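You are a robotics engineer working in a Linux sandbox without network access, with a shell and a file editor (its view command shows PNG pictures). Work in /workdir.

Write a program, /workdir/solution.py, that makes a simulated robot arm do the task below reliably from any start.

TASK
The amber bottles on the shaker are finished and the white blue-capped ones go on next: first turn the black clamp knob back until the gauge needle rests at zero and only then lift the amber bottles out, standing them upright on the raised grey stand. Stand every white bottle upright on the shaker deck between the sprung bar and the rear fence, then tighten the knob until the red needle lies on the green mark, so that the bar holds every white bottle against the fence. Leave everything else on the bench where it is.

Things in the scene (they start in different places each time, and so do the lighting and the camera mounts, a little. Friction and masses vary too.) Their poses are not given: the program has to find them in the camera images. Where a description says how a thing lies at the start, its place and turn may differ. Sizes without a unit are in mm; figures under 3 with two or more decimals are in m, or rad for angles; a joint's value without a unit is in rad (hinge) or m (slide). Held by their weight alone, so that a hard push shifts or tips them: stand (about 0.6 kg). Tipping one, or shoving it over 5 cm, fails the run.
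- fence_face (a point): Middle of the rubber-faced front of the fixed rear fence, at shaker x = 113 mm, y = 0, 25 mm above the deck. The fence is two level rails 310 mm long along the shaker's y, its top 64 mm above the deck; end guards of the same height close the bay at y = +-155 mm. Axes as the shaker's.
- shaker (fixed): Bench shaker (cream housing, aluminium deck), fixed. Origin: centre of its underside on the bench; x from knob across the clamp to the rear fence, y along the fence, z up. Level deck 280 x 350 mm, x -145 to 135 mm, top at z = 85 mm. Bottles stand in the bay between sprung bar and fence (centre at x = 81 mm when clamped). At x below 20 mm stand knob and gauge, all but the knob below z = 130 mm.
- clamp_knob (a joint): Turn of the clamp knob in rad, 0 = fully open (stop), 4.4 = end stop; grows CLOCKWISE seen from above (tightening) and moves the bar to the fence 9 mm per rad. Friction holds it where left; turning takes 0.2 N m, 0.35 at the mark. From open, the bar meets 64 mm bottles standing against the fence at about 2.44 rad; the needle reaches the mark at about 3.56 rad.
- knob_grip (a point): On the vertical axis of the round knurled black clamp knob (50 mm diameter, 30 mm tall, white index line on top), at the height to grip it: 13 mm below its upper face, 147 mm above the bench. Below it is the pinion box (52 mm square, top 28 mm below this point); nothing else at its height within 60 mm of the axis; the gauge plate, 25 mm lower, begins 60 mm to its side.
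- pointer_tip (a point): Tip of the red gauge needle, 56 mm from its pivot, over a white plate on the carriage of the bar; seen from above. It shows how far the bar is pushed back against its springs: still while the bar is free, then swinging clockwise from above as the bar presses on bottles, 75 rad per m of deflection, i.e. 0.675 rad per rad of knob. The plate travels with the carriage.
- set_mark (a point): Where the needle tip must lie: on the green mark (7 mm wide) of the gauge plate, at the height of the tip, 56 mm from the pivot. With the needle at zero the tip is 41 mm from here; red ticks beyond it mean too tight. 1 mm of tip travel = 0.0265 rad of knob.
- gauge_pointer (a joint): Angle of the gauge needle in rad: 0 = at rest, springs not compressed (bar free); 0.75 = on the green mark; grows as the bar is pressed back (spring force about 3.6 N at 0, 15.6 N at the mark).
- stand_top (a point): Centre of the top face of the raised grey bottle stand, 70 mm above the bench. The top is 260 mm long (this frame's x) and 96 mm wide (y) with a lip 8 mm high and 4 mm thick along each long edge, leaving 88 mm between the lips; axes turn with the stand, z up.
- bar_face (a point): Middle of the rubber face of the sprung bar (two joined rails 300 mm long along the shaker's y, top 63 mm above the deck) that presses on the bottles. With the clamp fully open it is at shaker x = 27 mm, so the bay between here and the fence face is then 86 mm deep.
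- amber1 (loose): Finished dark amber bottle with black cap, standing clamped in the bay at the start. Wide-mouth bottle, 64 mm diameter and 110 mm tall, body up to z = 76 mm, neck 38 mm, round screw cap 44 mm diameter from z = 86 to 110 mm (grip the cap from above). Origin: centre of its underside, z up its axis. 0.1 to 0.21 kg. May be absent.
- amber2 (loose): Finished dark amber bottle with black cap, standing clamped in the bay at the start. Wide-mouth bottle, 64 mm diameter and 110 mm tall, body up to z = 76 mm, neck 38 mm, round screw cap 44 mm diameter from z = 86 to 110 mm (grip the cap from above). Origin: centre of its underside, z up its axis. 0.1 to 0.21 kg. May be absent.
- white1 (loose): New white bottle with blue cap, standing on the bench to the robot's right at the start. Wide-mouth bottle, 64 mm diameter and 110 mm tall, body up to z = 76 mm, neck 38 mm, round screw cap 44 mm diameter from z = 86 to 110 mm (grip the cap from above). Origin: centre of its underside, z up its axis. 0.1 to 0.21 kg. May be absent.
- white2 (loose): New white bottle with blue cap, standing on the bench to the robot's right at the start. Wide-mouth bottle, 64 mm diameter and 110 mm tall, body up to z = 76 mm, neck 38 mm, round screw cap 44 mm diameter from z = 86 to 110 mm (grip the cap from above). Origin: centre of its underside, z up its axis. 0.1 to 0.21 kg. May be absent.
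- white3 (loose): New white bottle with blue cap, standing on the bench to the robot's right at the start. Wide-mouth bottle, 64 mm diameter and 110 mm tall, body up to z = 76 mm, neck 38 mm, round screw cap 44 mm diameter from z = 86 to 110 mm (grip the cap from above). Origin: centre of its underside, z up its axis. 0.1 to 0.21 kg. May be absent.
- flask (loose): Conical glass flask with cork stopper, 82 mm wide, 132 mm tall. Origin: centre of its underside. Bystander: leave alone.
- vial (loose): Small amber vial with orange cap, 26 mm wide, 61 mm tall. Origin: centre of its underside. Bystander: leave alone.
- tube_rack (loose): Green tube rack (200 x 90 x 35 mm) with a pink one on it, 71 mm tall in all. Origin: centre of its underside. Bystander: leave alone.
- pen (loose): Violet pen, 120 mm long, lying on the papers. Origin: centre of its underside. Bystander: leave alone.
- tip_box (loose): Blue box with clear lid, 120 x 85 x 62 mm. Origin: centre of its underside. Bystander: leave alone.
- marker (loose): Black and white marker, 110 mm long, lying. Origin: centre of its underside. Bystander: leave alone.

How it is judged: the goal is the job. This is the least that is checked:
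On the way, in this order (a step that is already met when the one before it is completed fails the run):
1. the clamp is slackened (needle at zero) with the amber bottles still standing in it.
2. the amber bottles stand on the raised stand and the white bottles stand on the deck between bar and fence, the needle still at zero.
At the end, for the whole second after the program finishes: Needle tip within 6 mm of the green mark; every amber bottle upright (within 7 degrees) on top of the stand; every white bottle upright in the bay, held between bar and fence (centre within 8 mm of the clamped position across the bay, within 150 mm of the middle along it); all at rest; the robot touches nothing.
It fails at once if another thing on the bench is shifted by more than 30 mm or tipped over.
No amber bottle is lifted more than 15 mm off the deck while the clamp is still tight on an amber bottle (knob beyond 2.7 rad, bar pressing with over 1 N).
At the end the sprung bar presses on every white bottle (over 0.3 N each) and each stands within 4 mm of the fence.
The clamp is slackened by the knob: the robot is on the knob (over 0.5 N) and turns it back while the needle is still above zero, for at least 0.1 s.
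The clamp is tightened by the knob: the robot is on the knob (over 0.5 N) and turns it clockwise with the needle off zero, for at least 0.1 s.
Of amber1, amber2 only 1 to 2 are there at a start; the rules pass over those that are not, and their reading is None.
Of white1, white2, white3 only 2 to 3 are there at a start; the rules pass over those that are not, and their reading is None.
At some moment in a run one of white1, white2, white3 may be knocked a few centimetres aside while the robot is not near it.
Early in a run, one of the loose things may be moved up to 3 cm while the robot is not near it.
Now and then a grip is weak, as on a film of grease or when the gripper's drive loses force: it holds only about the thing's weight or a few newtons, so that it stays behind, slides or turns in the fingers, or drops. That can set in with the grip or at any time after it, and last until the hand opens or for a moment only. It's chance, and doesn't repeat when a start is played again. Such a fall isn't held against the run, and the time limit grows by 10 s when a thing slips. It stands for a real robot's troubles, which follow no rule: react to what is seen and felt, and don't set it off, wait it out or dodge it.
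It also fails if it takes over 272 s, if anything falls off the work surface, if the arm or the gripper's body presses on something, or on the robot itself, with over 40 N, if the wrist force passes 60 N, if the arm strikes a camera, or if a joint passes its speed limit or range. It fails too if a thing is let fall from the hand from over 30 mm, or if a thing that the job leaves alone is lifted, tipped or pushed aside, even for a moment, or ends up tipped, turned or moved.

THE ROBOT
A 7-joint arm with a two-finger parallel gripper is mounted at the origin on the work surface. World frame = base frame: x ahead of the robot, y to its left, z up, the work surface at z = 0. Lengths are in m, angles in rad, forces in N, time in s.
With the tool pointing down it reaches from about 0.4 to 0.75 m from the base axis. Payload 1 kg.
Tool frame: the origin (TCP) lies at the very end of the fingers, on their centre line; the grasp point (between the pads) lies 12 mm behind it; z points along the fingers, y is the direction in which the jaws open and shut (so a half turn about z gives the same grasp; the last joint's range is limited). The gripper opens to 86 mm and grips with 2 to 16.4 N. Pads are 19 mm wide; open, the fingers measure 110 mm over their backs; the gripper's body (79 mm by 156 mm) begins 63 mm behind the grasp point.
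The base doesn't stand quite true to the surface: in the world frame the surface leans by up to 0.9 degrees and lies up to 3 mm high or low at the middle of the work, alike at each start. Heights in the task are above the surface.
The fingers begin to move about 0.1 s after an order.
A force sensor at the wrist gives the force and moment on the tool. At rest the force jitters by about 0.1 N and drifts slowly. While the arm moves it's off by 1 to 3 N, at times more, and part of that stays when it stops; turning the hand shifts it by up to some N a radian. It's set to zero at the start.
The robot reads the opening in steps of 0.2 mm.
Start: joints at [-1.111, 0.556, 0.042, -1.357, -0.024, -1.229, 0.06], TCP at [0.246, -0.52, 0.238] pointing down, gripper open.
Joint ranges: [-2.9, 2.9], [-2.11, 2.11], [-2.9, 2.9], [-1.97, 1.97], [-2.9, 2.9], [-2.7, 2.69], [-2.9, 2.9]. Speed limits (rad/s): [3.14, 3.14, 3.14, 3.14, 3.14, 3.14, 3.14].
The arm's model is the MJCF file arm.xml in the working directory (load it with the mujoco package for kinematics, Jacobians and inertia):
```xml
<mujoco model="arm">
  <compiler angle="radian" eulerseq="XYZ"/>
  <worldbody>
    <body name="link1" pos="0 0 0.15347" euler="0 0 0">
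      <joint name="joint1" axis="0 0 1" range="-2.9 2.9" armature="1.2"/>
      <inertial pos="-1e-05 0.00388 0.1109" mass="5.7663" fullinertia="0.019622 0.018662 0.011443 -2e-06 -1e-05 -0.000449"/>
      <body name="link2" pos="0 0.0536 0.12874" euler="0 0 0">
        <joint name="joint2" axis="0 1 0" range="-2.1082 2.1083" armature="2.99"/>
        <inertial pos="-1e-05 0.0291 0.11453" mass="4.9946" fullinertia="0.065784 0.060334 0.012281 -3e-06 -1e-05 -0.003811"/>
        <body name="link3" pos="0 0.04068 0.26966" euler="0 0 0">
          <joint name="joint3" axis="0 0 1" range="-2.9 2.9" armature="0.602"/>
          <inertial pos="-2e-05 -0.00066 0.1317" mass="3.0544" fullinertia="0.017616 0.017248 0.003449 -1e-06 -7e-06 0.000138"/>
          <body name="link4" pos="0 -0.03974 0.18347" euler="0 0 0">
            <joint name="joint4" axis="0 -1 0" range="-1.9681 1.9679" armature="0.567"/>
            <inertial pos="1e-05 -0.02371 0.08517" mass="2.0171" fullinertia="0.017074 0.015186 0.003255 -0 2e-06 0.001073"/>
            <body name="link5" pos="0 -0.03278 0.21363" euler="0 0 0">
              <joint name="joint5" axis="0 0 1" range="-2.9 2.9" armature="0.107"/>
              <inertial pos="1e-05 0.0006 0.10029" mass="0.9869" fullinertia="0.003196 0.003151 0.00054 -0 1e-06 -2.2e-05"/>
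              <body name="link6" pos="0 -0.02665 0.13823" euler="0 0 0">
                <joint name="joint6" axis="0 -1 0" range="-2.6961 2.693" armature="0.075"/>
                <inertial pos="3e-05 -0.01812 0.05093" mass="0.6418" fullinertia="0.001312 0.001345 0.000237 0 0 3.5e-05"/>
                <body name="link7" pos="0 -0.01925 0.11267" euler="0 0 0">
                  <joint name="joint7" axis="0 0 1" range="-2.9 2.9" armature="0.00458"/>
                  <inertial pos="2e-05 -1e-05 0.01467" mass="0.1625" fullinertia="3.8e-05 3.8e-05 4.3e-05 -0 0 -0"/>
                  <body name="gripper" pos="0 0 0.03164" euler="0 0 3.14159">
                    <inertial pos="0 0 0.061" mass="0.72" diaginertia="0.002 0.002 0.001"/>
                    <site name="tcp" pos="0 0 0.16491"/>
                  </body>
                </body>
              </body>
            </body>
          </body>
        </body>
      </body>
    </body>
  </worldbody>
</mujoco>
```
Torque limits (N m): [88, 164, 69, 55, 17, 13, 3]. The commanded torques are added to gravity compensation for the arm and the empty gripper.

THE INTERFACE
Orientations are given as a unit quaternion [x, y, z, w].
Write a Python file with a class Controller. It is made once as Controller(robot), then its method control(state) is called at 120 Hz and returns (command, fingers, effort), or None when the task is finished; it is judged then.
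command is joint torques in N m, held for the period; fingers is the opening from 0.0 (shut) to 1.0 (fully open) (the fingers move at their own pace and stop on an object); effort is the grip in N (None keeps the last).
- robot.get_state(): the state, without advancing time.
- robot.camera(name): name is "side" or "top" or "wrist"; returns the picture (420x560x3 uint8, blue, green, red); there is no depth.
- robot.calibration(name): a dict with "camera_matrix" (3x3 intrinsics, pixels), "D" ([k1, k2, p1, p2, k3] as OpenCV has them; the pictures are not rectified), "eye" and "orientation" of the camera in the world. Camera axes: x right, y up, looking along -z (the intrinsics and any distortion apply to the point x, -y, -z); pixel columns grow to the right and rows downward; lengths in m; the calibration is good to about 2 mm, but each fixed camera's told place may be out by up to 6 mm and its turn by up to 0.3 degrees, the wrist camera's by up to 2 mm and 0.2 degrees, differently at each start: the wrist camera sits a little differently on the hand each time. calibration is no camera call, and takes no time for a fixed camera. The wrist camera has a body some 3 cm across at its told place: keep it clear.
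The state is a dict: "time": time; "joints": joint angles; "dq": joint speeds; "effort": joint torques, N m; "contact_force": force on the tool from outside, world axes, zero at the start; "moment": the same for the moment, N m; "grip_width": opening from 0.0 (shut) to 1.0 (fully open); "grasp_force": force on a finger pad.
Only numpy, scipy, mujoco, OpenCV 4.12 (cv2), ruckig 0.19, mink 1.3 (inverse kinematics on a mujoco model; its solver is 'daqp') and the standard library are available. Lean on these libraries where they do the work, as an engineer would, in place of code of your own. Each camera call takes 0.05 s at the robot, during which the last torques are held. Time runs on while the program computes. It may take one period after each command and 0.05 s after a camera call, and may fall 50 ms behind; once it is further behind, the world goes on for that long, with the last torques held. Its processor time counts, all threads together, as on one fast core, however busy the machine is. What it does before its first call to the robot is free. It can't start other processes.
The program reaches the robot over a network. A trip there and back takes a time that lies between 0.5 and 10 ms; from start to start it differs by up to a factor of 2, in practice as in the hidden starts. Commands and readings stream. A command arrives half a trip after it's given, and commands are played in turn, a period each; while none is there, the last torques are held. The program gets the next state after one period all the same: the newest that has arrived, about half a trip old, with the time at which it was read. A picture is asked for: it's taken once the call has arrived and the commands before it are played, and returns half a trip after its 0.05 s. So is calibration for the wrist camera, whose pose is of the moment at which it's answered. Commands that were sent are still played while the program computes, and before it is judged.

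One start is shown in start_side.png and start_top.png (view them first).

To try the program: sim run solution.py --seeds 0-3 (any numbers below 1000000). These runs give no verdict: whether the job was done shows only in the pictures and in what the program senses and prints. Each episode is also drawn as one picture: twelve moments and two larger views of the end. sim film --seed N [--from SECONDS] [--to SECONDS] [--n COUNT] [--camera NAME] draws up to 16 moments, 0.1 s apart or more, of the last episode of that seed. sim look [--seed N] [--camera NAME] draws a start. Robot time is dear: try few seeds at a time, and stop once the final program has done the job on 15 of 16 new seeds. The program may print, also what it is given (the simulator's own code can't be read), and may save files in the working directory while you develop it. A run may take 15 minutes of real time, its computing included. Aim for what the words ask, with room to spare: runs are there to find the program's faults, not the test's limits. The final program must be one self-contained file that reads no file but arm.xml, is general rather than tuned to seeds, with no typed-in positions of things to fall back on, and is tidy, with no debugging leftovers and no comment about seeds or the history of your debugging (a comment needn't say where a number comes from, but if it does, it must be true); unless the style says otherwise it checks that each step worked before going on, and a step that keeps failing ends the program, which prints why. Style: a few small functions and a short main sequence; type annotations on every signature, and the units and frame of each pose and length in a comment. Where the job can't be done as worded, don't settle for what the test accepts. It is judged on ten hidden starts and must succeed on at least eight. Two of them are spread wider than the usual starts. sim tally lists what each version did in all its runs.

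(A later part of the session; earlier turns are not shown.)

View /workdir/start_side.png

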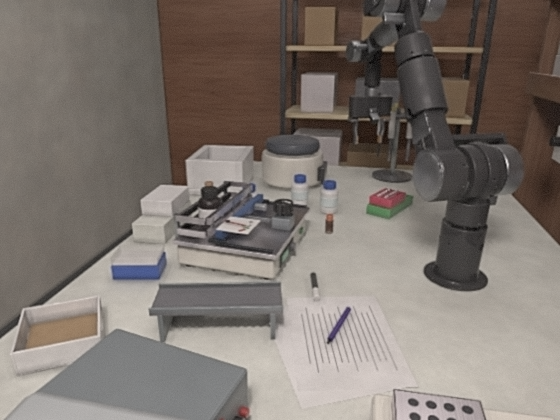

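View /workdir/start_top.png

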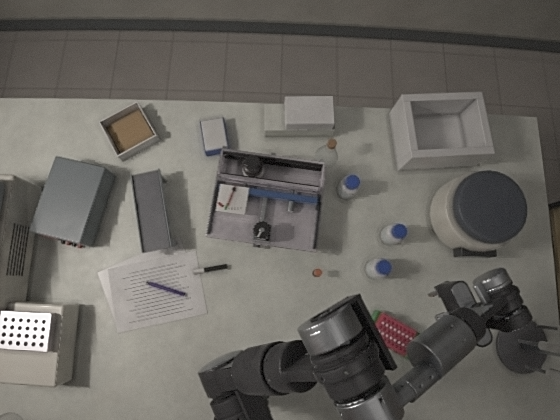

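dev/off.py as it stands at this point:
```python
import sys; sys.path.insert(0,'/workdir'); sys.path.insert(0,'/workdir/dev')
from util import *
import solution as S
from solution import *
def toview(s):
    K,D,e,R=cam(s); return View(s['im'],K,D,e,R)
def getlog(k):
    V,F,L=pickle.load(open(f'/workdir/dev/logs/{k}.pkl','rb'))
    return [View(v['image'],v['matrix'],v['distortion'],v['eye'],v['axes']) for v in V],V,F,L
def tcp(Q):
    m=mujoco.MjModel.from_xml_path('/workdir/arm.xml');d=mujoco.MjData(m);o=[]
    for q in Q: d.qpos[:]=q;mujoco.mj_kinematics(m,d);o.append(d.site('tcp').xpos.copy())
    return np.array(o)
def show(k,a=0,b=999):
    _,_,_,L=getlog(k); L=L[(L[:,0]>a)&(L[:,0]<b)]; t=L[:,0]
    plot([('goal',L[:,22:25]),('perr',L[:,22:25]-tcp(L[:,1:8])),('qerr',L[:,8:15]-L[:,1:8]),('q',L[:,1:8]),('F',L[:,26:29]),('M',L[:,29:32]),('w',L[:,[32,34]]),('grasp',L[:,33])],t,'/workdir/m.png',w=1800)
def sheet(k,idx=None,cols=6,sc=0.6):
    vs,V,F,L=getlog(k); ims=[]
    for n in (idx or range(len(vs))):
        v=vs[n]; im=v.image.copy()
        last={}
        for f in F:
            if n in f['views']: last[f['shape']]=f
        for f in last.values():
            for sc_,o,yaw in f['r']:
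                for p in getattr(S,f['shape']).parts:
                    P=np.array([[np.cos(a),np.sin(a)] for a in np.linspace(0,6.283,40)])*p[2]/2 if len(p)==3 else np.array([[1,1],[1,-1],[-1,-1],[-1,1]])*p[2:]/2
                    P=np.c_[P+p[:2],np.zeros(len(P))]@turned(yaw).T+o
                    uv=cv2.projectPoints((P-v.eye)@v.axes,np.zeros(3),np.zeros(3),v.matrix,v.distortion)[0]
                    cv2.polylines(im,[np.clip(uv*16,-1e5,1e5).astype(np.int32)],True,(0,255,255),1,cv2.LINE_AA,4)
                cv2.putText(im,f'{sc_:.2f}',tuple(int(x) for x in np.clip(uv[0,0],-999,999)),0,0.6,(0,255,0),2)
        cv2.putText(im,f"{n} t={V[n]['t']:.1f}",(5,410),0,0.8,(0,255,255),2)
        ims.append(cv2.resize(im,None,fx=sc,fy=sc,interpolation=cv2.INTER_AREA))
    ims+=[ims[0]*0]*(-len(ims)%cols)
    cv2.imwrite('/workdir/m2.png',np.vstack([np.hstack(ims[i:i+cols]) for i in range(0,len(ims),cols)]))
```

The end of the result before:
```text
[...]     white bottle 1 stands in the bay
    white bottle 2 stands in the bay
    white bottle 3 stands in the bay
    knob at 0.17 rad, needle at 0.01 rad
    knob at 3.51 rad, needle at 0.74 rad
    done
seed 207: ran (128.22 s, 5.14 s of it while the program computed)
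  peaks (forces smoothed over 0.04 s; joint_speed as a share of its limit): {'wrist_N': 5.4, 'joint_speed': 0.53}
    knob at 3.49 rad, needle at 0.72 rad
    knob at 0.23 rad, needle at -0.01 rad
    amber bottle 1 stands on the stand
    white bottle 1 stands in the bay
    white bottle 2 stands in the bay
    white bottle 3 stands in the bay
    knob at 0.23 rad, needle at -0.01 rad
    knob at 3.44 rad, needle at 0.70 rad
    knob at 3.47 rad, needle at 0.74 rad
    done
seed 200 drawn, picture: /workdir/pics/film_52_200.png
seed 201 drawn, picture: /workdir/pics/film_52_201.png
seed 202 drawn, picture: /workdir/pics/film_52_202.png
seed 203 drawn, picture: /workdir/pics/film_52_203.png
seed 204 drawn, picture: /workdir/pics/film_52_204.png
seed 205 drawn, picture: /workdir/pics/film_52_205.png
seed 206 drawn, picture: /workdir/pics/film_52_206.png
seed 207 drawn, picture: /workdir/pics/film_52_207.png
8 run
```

```bash
cd /workdir; sim run solution.py --seeds 208-215 > dev/f2.txt; grep -v -e printed -e 'stands' dev/f2.txt; python -c "
import cv2,glob,numpy as np
for name,seeds in (('m',range(200,208)),('m2',range(208,216))):
    ims=[]
    for s in seeds:
        im=cv2.imread(sorted(glob.glob(f'pics/film_*_{s}.png'))[-1]);a=np.hstack([im[675:1000,:600],cv2.resize(im[760:1000,680:1060],(515,325))]);a=cv2.resize(a,None,fx=0.85,fy=0.85,interpolation=cv2.INTER_AREA);cv2.putText(a,str(s),(5,265),0,0.8,(0,255,255),2);ims.append(a)
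    cv2.imwrite(name+'.png',np.vstack([np.hstack(ims[i:i+2]) for i in range(0,8,2)]))
"
```

View /workdir/m.png

View /workdir/m2.png

```text
seed 208: ran (142.17 s, 5.13 s of it while the program computed)
  peaks (forces smoothed over 0.04 s; joint_speed as a share of its limit): {'wrist_N': 5.61, 'joint_speed': 0.53}
    knob at 3.47 rad, needle at 0.65 rad
    knob at 0.05 rad, needle at -0.01 rad
    knob at 0.06 rad, needle at -0.01 rad
    knob at 3.61 rad, needle at 0.76 rad
    done
seed 209: ran (130.28 s, 4.52 s of it while the program computed)
  peaks (forces smoothed over 0.04 s; joint_speed as a share of its limit): {'wrist_N': 5.18, 'joint_speed': 0.52}
    knob at 3.34 rad, needle at 0.62 rad
    knob at 0.20 rad, needle at -0.01 rad
    knob at 0.22 rad, needle at -0.01 rad
    knob at 3.50 rad, needle at 0.68 rad
    knob at 3.55 rad, needle at 0.74 rad
    done
seed 210: ran (128.72 s, 5.22 s of it while the program computed)
  peaks (forces smoothed over 0.04 s; joint_speed as a share of its limit): {'wrist_N': 5.85, 'joint_speed': 0.52}
    knob at 3.54 rad, needle at 0.76 rad
    knob at 0.24 rad, needle at -0.01 rad
    knob at 0.20 rad, needle at -0.01 rad
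    knob at 3.43 rad, needle at 0.71 rad
    knob at 3.48 rad, needle at 0.73 rad
    done
seed 211: ran (124.46 s, 4.47 s of it while the program computed)
  peaks (forces smoothed over 0.04 s; joint_speed as a share of its limit): {'wrist_N': 5.18, 'joint_speed': 0.55}
    knob at 3.42 rad, needle at 0.62 rad
    knob at 0.08 rad, needle at -0.01 rad
    knob at 0.08 rad, needle at -0.00 rad
    knob at 3.58 rad, needle at 0.74 rad
    done
seed 212: ran (122.03 s, 4.42 s of it while the program computed)
  peaks (forces smoothed over 0.04 s; joint_speed as a share of its limit): {'wrist_N': 5.45, 'joint_speed': 0.55}
    knob at 3.42 rad, needle at 0.62 rad
    knob at 0.14 rad, needle at -0.02 rad
    knob at 0.14 rad, needle at -0.02 rad
    knob at 3.49 rad, needle at 0.72 rad
    done
seed 213: ran (141.47 s, 4.93 s of it while the program computed)
  peaks (forces smoothed over 0.04 s; joint_speed as a share of its limit): {'wrist_N': 4.88, 'joint_speed': 0.58}
    knob at 3.42 rad, needle at 0.65 rad
    knob at 0.15 rad, needle at -0.01 rad
    knob at 0.15 rad, needle at -0.01 rad
    knob at 3.50 rad, needle at 0.73 rad
    done
seed 214: ran (124.15 s, 4.39 s of it while the program computed)
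  peaks (forces smoothed over 0.04 s; joint_speed as a share of its limit): {'wrist_N': 5.39, 'joint_speed': 0.52}
    knob at 3.48 rad, needle at 0.69 rad
    knob at 0.10 rad, needle at -0.00 rad
    knob at 0.13 rad, needle at -0.00 rad
    knob at 3.55 rad, needle at 0.73 rad
    done
seed 215: ran (124.39 s, 4.22 s of it while the program computed)
  peaks (forces smoothed over 0.04 s; joint_speed as a share of its limit): {'wrist_N': 5.48, 'joint_speed': 0.58}
    knob at 3.61 rad, needle at 0.79 rad
    knob at 0.17 rad, needle at -0.02 rad
    knob at 0.14 rad, needle at -0.02 rad
    knob at 3.52 rad, needle at 0.72 rad
    done
seed 208 drawn, picture: /workdir/pics/film_60_208.png
seed 209 drawn, picture: /workdir/pics/film_60_209.png
seed 210 drawn, picture: /workdir/pics/film_60_210.png
seed 211 drawn, picture: /workdir/pics/film_60_211.png
seed 212 drawn, picture: /workdir/pics/film_60_212.png
seed 213 drawn, picture: /workdir/pics/film_60_213.png
seed 214 drawn, picture: /workdir/pics/film_60_214.png
seed 215 drawn, picture: /workdir/pics/film_60_215.png
8 run
```

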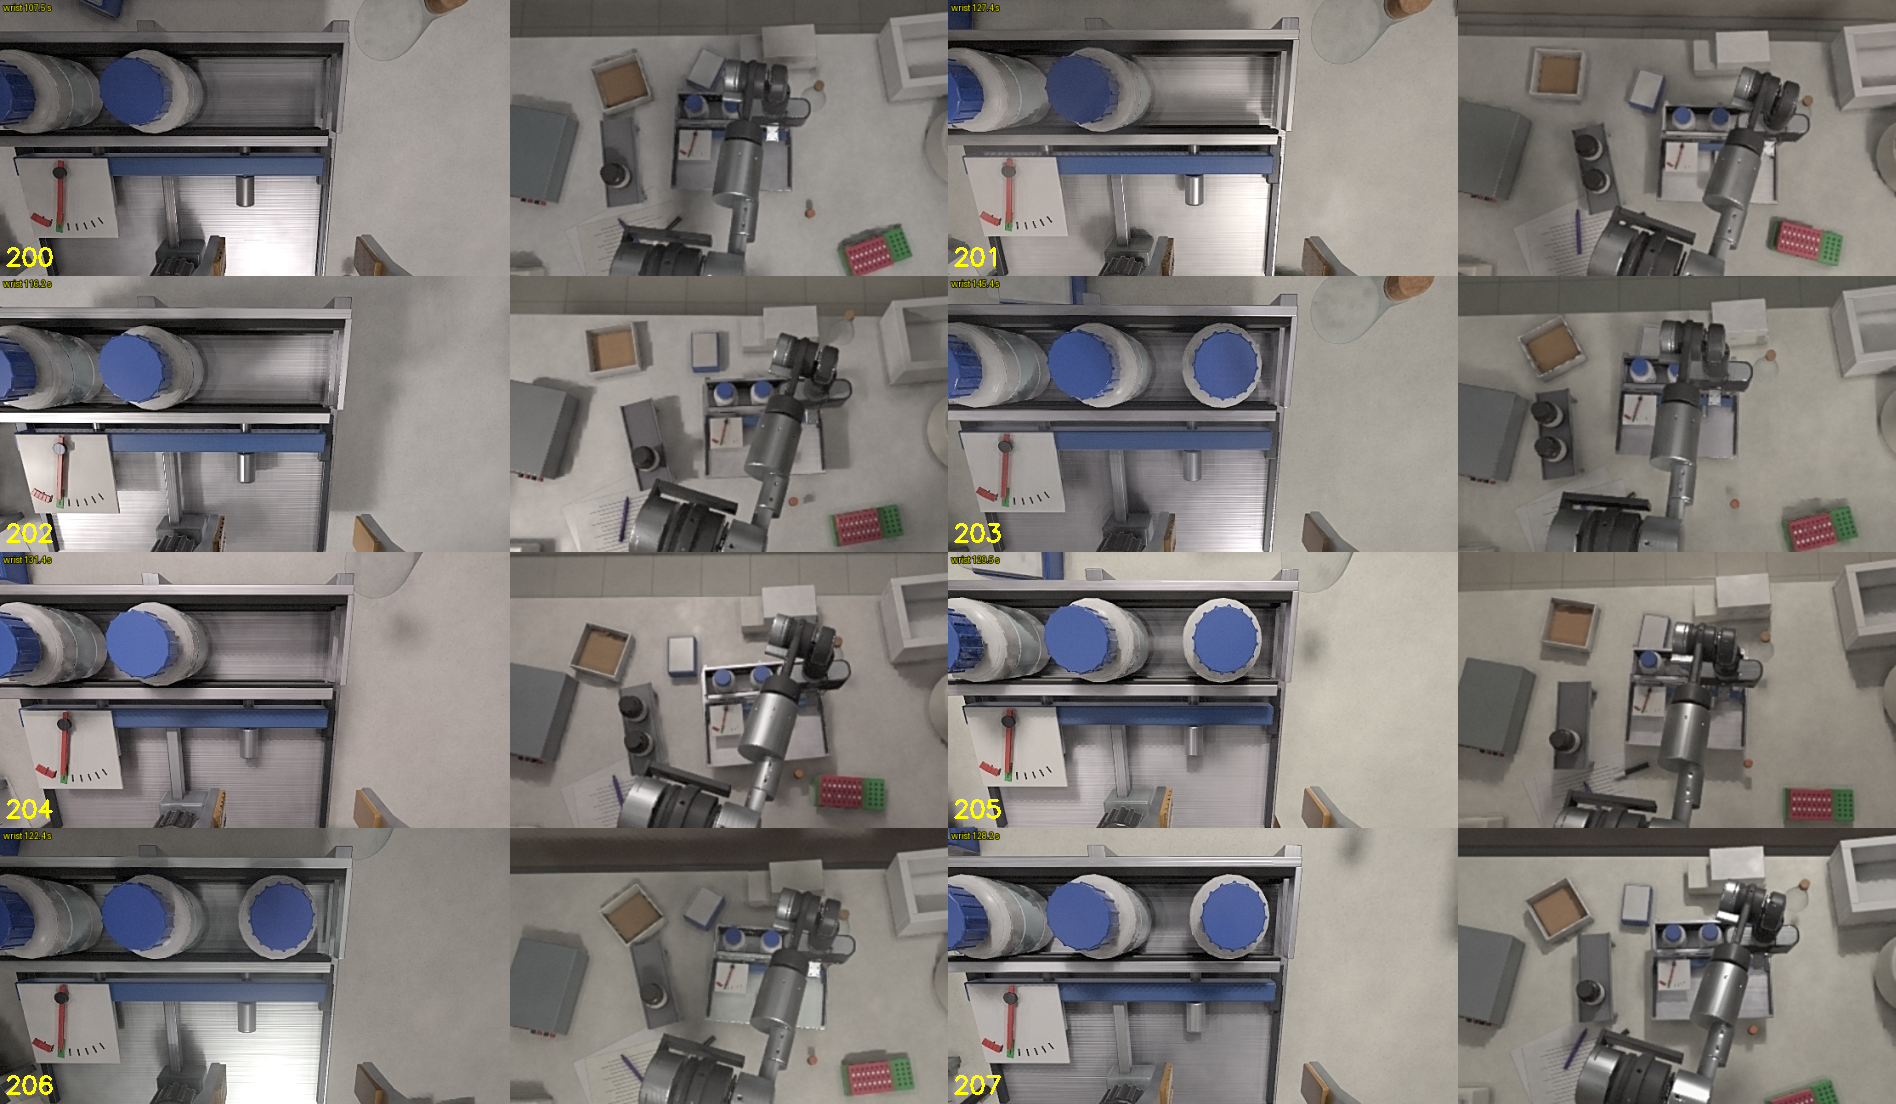

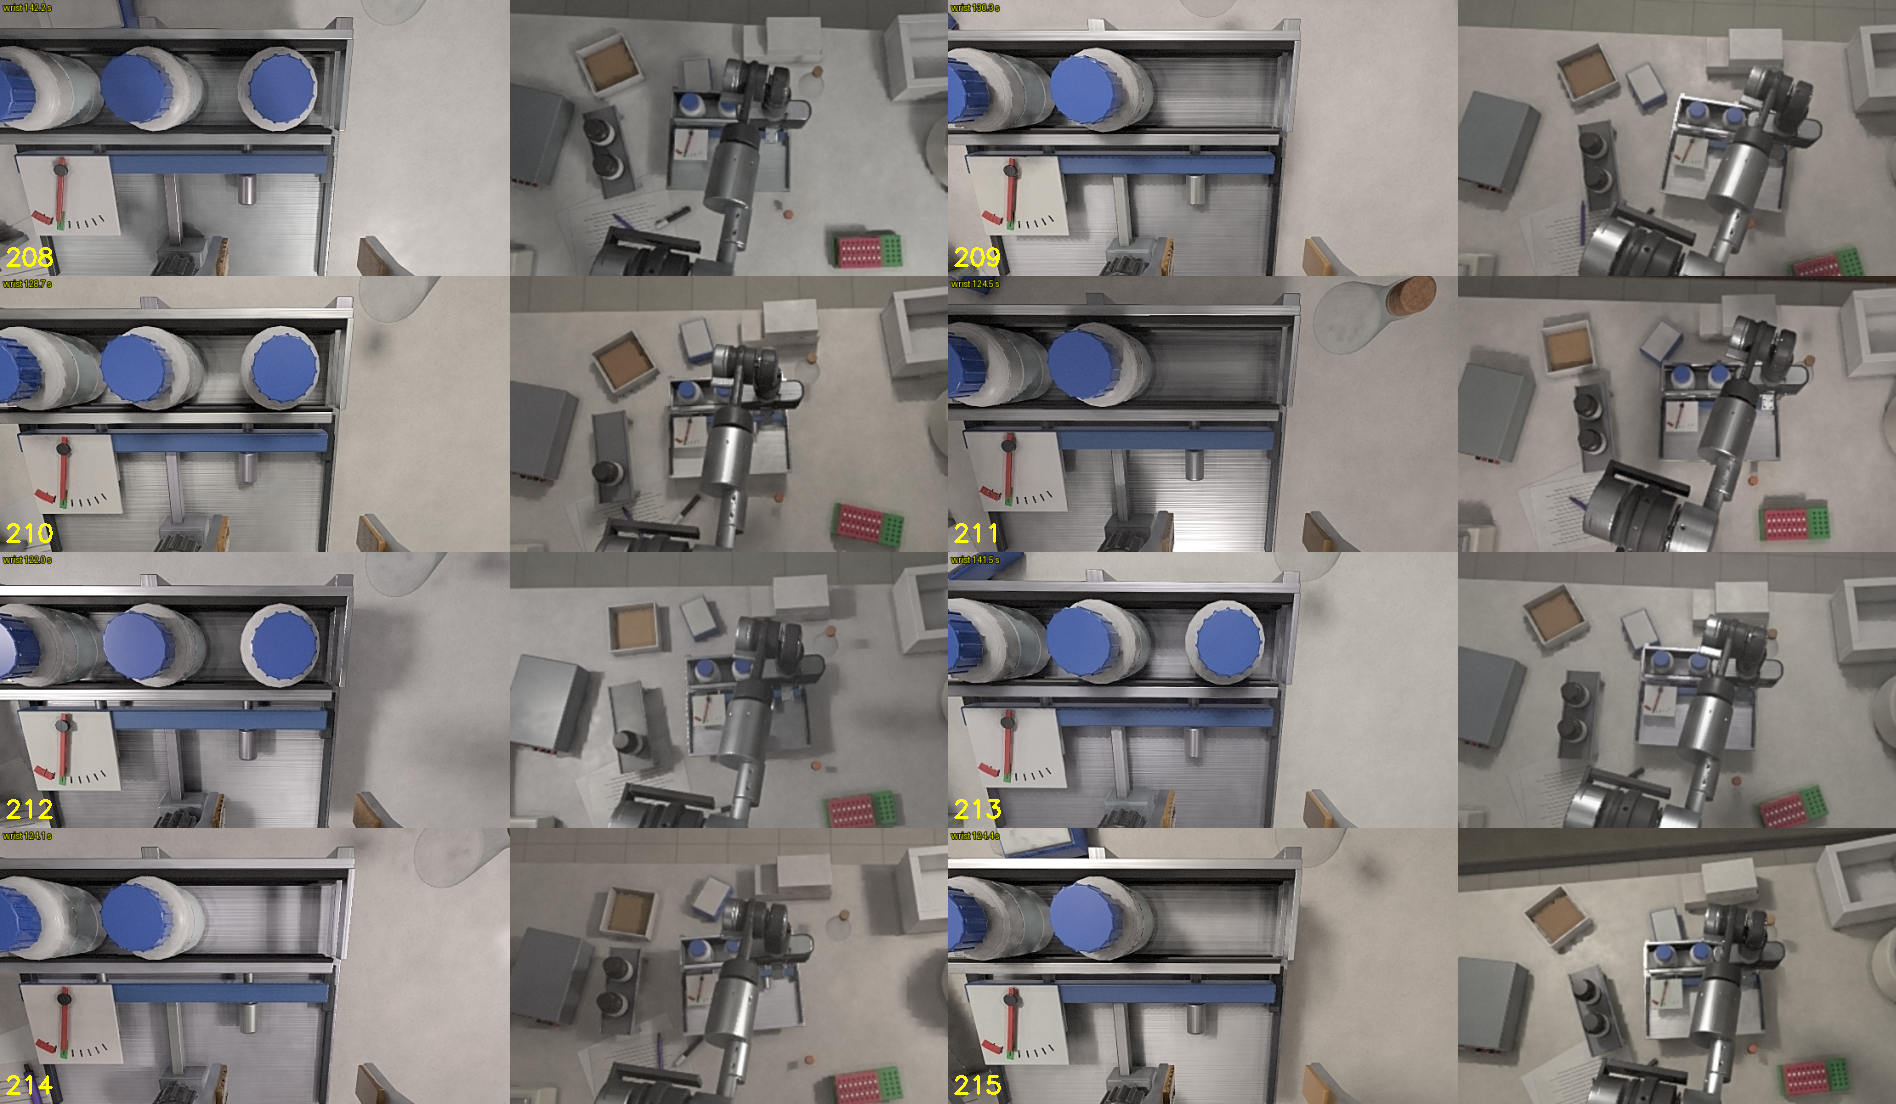

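```bash
cd /workdir; md5sum solution.py; sim tally | tail -25; cat dev/f1.txt dev/f2.txt | grep -c '^    done'; cat dev/f1.txt dev/f2.txt | grep -c 'stands'; rm -f m.png m2.png
```

```text
f26c4c6fb991ae94ca4bb5ca7972aee1  solution.py
version 1, dev/p0.py: 1 runs, on seeds 0; peak wrist force 1 N, highest fall 0 mm, largest shift of a thing to be left alone 0 mm
version 2, dev/run.py: 1 runs, on seeds 0; peak wrist force 2 N, highest fall 0 mm, largest shift of a thing to be left alone 0 mm
version 3, dev/p1.py: 12 runs, on seeds 1-12; peak wrist force 1 N, highest fall 0 mm, largest shift of a thing to be left alone 0 mm
version 4, dev/run.py: 1 runs, on seeds 0; peak wrist force 6 N, highest fall 0 mm, largest shift of a thing to be left alone 0 mm
version 5, dev/run.py: 4 runs, on seeds 0-3; peak wrist force 61 N, highest fall 0 mm, largest shift of a thing to be left alone 0 mm
version 6, dev/run.py: 8 runs, on seeds 0,4-10; peak wrist force 13 N, highest fall 50 mm, largest shift of a thing to be left alone 0 mm
version 7, dev/run.py: 4 runs, on seeds 4,7,9,11; peak wrist force 7 N, highest fall 0 mm, largest shift of a thing to be left alone 0 mm
version 8, dev/run.py: 8 runs, on seeds 100-107; peak wrist force 7 N, highest fall 0 mm, largest shift of a thing to be left alone 0 mm
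version 9, dev/run.py: 4 runs, on seeds 28,38,41,107; peak wrist force 5 N, highest fall 0 mm, largest shift of a thing to be left alone 3 mm
version 10, dev/run_inject.py: 1 runs, on seeds 100; peak wrist force 9 N, highest fall 53 mm, largest shift of a thing to be left alone 0 mm
version 11, solution.py as it stands: 16 runs, on seeds 200-215; peak wrist force 6 N, highest fall 0 mm, largest shift of a thing to be left alone 0 mm
16
65
```

```bash
cd /workdir; md5sum solution.py; cd dev; sed -n '/seed 107: ran/,/log/p' b2.txt | grep -e sight -e carry; python - <<'E'
from off import *
vs,V,F,L=getlog(284228)
ims=[]
for n,v in enumerate(vs):
    if 50<V[n]['t']<92:
        c=np.array([0.37,-0.17,0.063]);p=v.plan(c,150,0.0006)
        b,g,r=cv2.split(p);m=largest_patch((r-b>0.3*(r+b))&(r-g>0.17*(r+g))&(r>110))
        print(n,V[n]['name'],round(V[n]['t'],1),len(m),(c[:2]+(m.mean(0)-150)*0.0006).round(4) if len(m) else '')
        im=v.image.copy();cv2.putText(im,f"{n} t={V[n]['t']:.1f}",(5,410),0,0.8,(0,255,255),2)
        if 66<V[n]['t']<90: ims.append(im)
ims=ims[:6];ims+=[ims[0]*0]*(-len(ims)%3)
cv2.imwrite('../m.png',np.vstack([np.hstack(ims[i:i+3]) for i in range(0,len(ims),3)]))
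k=(L[:,0]>76.3)&(L[:,0]<78.4);A=L[k][::10];P=tcp(A[:,1:8])
print(np.c_[A[:,0],(P-P[0])*1000,A[:,32]*1000].round(1))
E
cd ..; sim film --seed 107 --from 76 --to 78.2 --n 12 --camera wrist
```

View /workdir/m.png

```text
f26c4c6fb991ae94ca4bb5ca7972aee1  solution.py
    [34.0]   sight [ 0. -1.] shaker [ 79.3 -96.5 195. ] n 0
    [44.6]   carry 6.3s dz=1.2 w=44.0 h=0.263  
    [47.1]   sight [0. 0.] shaker [-77.8 317.6 180. ] n 0
    [55.6]   sight [-1.  4.] shaker [-227.4 -101.   110. ] n 1
    [66.8]   carry 7.0s dz=-2.7 w=44.0 h=0.263  
    [69.2]   sight [-1.  0.] shaker [ 71.  102.1 195. ] n 0
    [73.1]   sight [-1.  3.] shaker [-220.7 -222.6  110. ] n 0
    [83.9]   carry 6.6s dz=-2.9 w=44.0 h=0.263  
    [86.5]   sight [ 0. -2.] shaker [ 71.9  -2.  195. ] n 0
15 wrist 50.5 363 [ 0.3658 -0.1504]
16 wrist 51.8 230 [ 0.3661 -0.1518]
17 top 53.4 0 
18 wrist 55.6 919 [ 0.3507 -0.1557]
19 wrist 57.8 914 [ 0.3515 -0.1554]
20 wrist 69.2 4329 [ 0.3238 -0.1494]
21 top 70.5 4 [ 0.3496 -0.1589]
22 wrist 73.1 4 [ 0.2926 -0.2596]
23 wrist 75.3 5286 [ 0.366  -0.1212]
24 wrist 86.5 499 [ 0.3632 -0.1499]
25 top 88.1 0 
26 wrist 90.1 399 [ 0.3498 -0.1526]
[[ 76.3   0.    0.    0.   72. ]
 [ 76.4  -0.1  -0.5  -4.8  72. ]
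 [ 76.5   0.1  -0.5  -9.8  72. ]
 [ 76.6   0.3  -0.4 -14.5  72. ]
 [ 76.6  -0.2  -0.2 -16.5  72. ]
 [ 76.7  -0.5  -0.4 -15.8  72. ]
 [ 76.8  -1.   -0.2 -15.8  72. ]
 [ 76.9  -1.1  -0.3 -15.6  72. ]
 [ 77.   -1.3  -0.3 -15.6  71.3]
 [ 77.1  -1.2  -0.3 -15.6  60.6]
 [ 77.1  -1.3  -0.1 -16.2  46.3]
 [ 77.2  -1.3  -0.1 -16.4  44. ]
 [ 77.3  -1.3  -0.1 -16.4  44. ]
 [ 77.4  -1.2  -0.1 -16.4  44. ]
 [ 77.5  -0.8   0.2 -16.2  44. ]
 [ 77.6   0.3   0.  -12.3  44. ]
 [ 77.6   0.1   0.5   1.3  44. ]
 [ 77.7  -0.3   0.6  20.9  44. ]
 [ 77.8  -0.7  -0.1  44.1  44. ]
 [ 77.9  -0.2   0.2  68.8  44. ]
 [ 78.    0.    0.7  93.1  44. ]
 [ 78.1  -0.2   0.5 117.   44. ]
 [ 78.1  -0.1  -0.  136.7  44. ]
 [ 78.2   0.    0.5 149.2  44. ]
 [ 78.3  -0.1   1.1 156.   44. ]
 [ 78.4  -0.3   1.  158.2  44. ]]
picture: /workdir/pics/part_2_107.png
```

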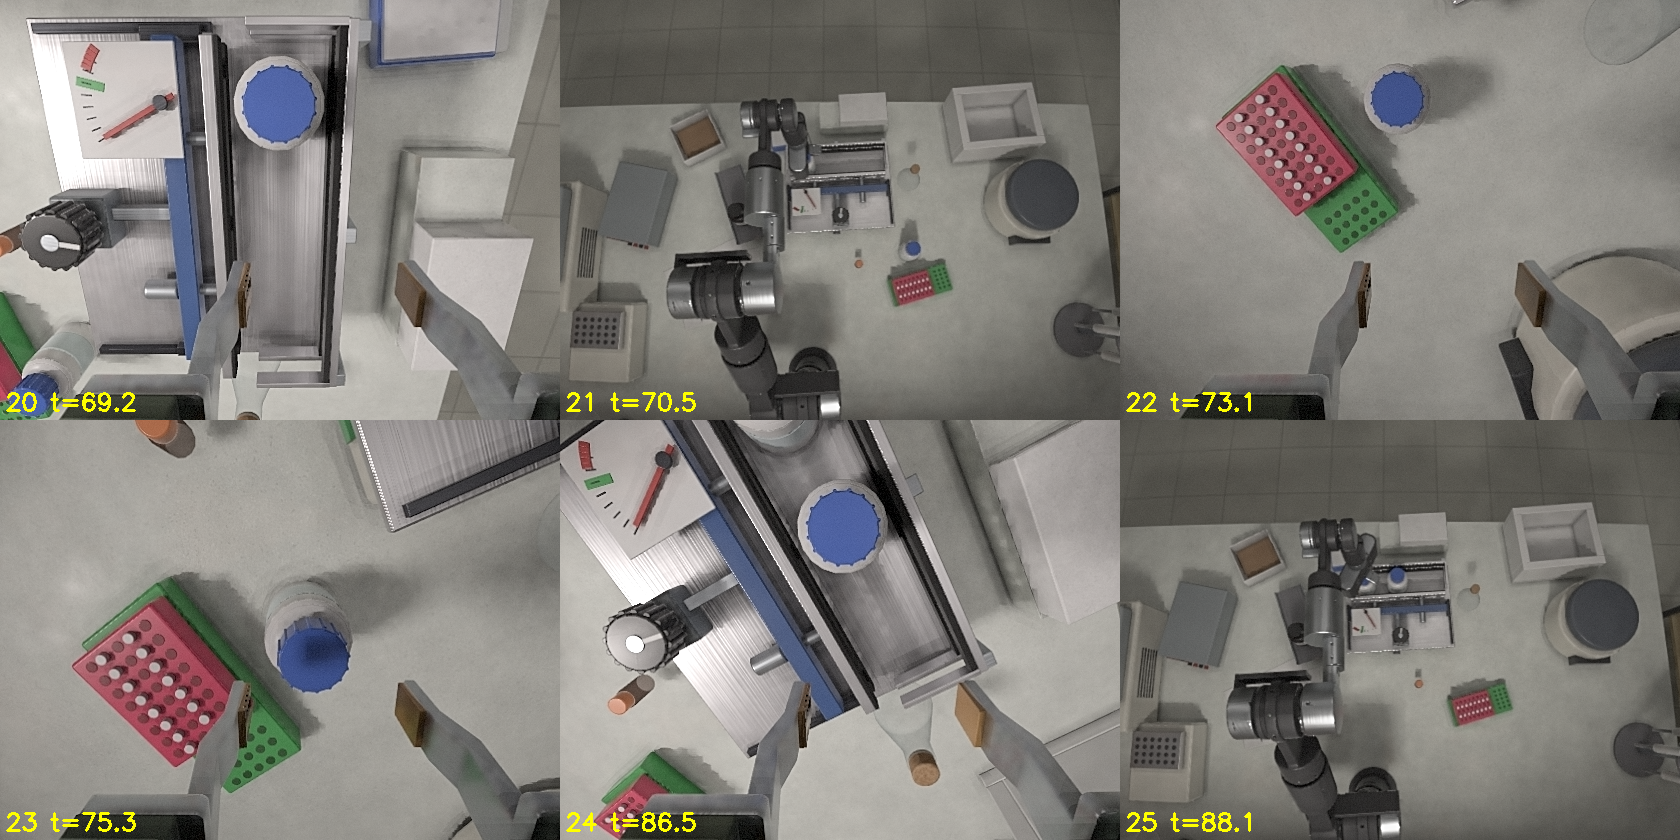

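```bash
cd /workdir/dev; python - <<'E'
from off import *
vs,V,F,L=getlog(284228)
k=(L[:,0]>58.8)&(L[:,0]<60.9);A=L[k][::6];P=tcp(A[:,1:8]);top=Frame(np.array([0.5992,-0.0862,0.0015]),0.06).at(-0.2274,-0.101,0)
print(top);print(np.c_[A[:,0],(P-top)*1000,A[:,32]*1000,A[:,26:29]].round(1))
E
cd ..; sim film --seed 107 --from 59.1 --to 60.6 --n 16 --camera wrist; cp $(ls -t pics/part_*107.png | head -1) m.png
```

View /workdir/m.png

```text
[ 0.3783 -0.2007  0.0015]
[[ 58.8   1.5  -0.5 101.2  72.   -0.    0.8   0.5]
 [ 58.9   1.5  -0.5  98.2  72.   -0.7   0.9   0. ]
 [ 58.9   1.5  -0.5  95.1  72.    0.1   0.7   0.3]
 [ 59.    1.5  -0.5  92.1  72.    0.2   1.1   0.4]
 [ 59.    1.4  -0.5  89.2  72.    0.    0.8   0.3]
 [ 59.1   1.1  -0.3  86.9  72.    0.3   0.6   0. ]
 [ 59.1   0.8  -0.1  86.1  72.    0.2   1.1  -0. ]
 [ 59.2   0.9  -0.5  86.6  72.    0.2   1.2   0.5]
 [ 59.2   0.7  -1.   86.7  72.    0.3   1.1   0.6]
 [ 59.3   0.1  -1.1  86.2  72.    0.1   1.2   0.2]
 [ 59.3  -0.1  -1.1  85.8  72.    0.1   1.    0.1]
 [ 59.4   0.1  -1.1  85.8  72.    0.3   0.9   0.2]
 [ 59.4   0.2  -1.1  86.   72.    0.1   1.    0.3]
 [ 59.5   0.1  -1.4  86.1  69.9   0.2   0.9   0.2]
 [ 59.5  -0.   -1.5  86.1  63.3  -0.    0.9   0.2]
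 [ 59.6   0.   -1.5  86.1  55.    0.1   0.8   0.3]
 [ 59.6   0.   -1.3  86.1  46.3   0.4   0.7   0.1]
 [ 59.7  -0.2  -1.   86.1  44.    0.2   0.5  -0.2]
 [ 59.7  -0.2  -1.   86.1  44.    0.2   0.7  -0.1]
 [ 59.8  -0.2  -1.   86.1  44.    0.3   0.9  -0.1]
 [ 59.8  -0.3  -0.9  86.1  44.    0.3   0.8  -0.2]
 [ 59.9  -0.4  -0.7  86.1  44.    0.3   0.3  -0.2]
 [ 59.9  -0.7   0.6  86.2  44.    0.3   0.5   0.6]
 [ 60.   -1.7   2.9  86.5  44.   -0.1   0.3  -0.8]
 [ 60.   -2.5   5.8  88.1  44.   -0.6   1.1  -3.5]
 [ 60.1  -2.9   6.1  94.2  44.   -0.1   1.5  -2.6]
 [ 60.1  -3.1   3.1 104.5  44.    0.1   0.2  -3.1]
 [ 60.2  -2.8  -0.4 116.4  44.   -0.2  -0.5  -1.2]
 [ 60.2  -2.   -1.3 129.1  44.    0.4  -0.   -1.5]
 [ 60.3  -1.3  -0.1 142.6  44.    0.6  -0.   -2. ]
 [ 60.3  -0.8   1.4 156.8  44.    0.1   0.3  -1.2]
 [ 60.4  -0.7   2.2 171.4  44.    0.3   0.4  -0.1]
 [ 60.4  -0.7   2.  186.   44.    0.2  -0.   -0.9]
 [ 60.5  -0.8   1.5 200.7  44.   -0.1   0.5  -1. ]
 [ 60.5  -0.7   0.9 215.2  44.    0.8  -0.4  -0.5]
 [ 60.6  -0.4   0.5 228.3  44.   -0.   -0.   -0.3]
 [ 60.6  -0.2   0.4 239.1  44.   -0.1   0.5  -0.1]
 [ 60.7  -0.2   0.4 247.4  44.    0.2   0.5  -0. ]
 [ 60.7  -0.2   0.7 253.5  44.    0.    0.9  -0.6]
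 [ 60.8  -0.3   0.8 257.7  44.   -0.    1.2  -1.1]
 [ 60.8   0.1   0.5 260.3  44.    0.9   0.7  -0.5]
 [ 60.9   0.3   0.3 261.2  44.    0.3   0.8  -0.6]]
picture: /workdir/pics/part_3_107.png
```

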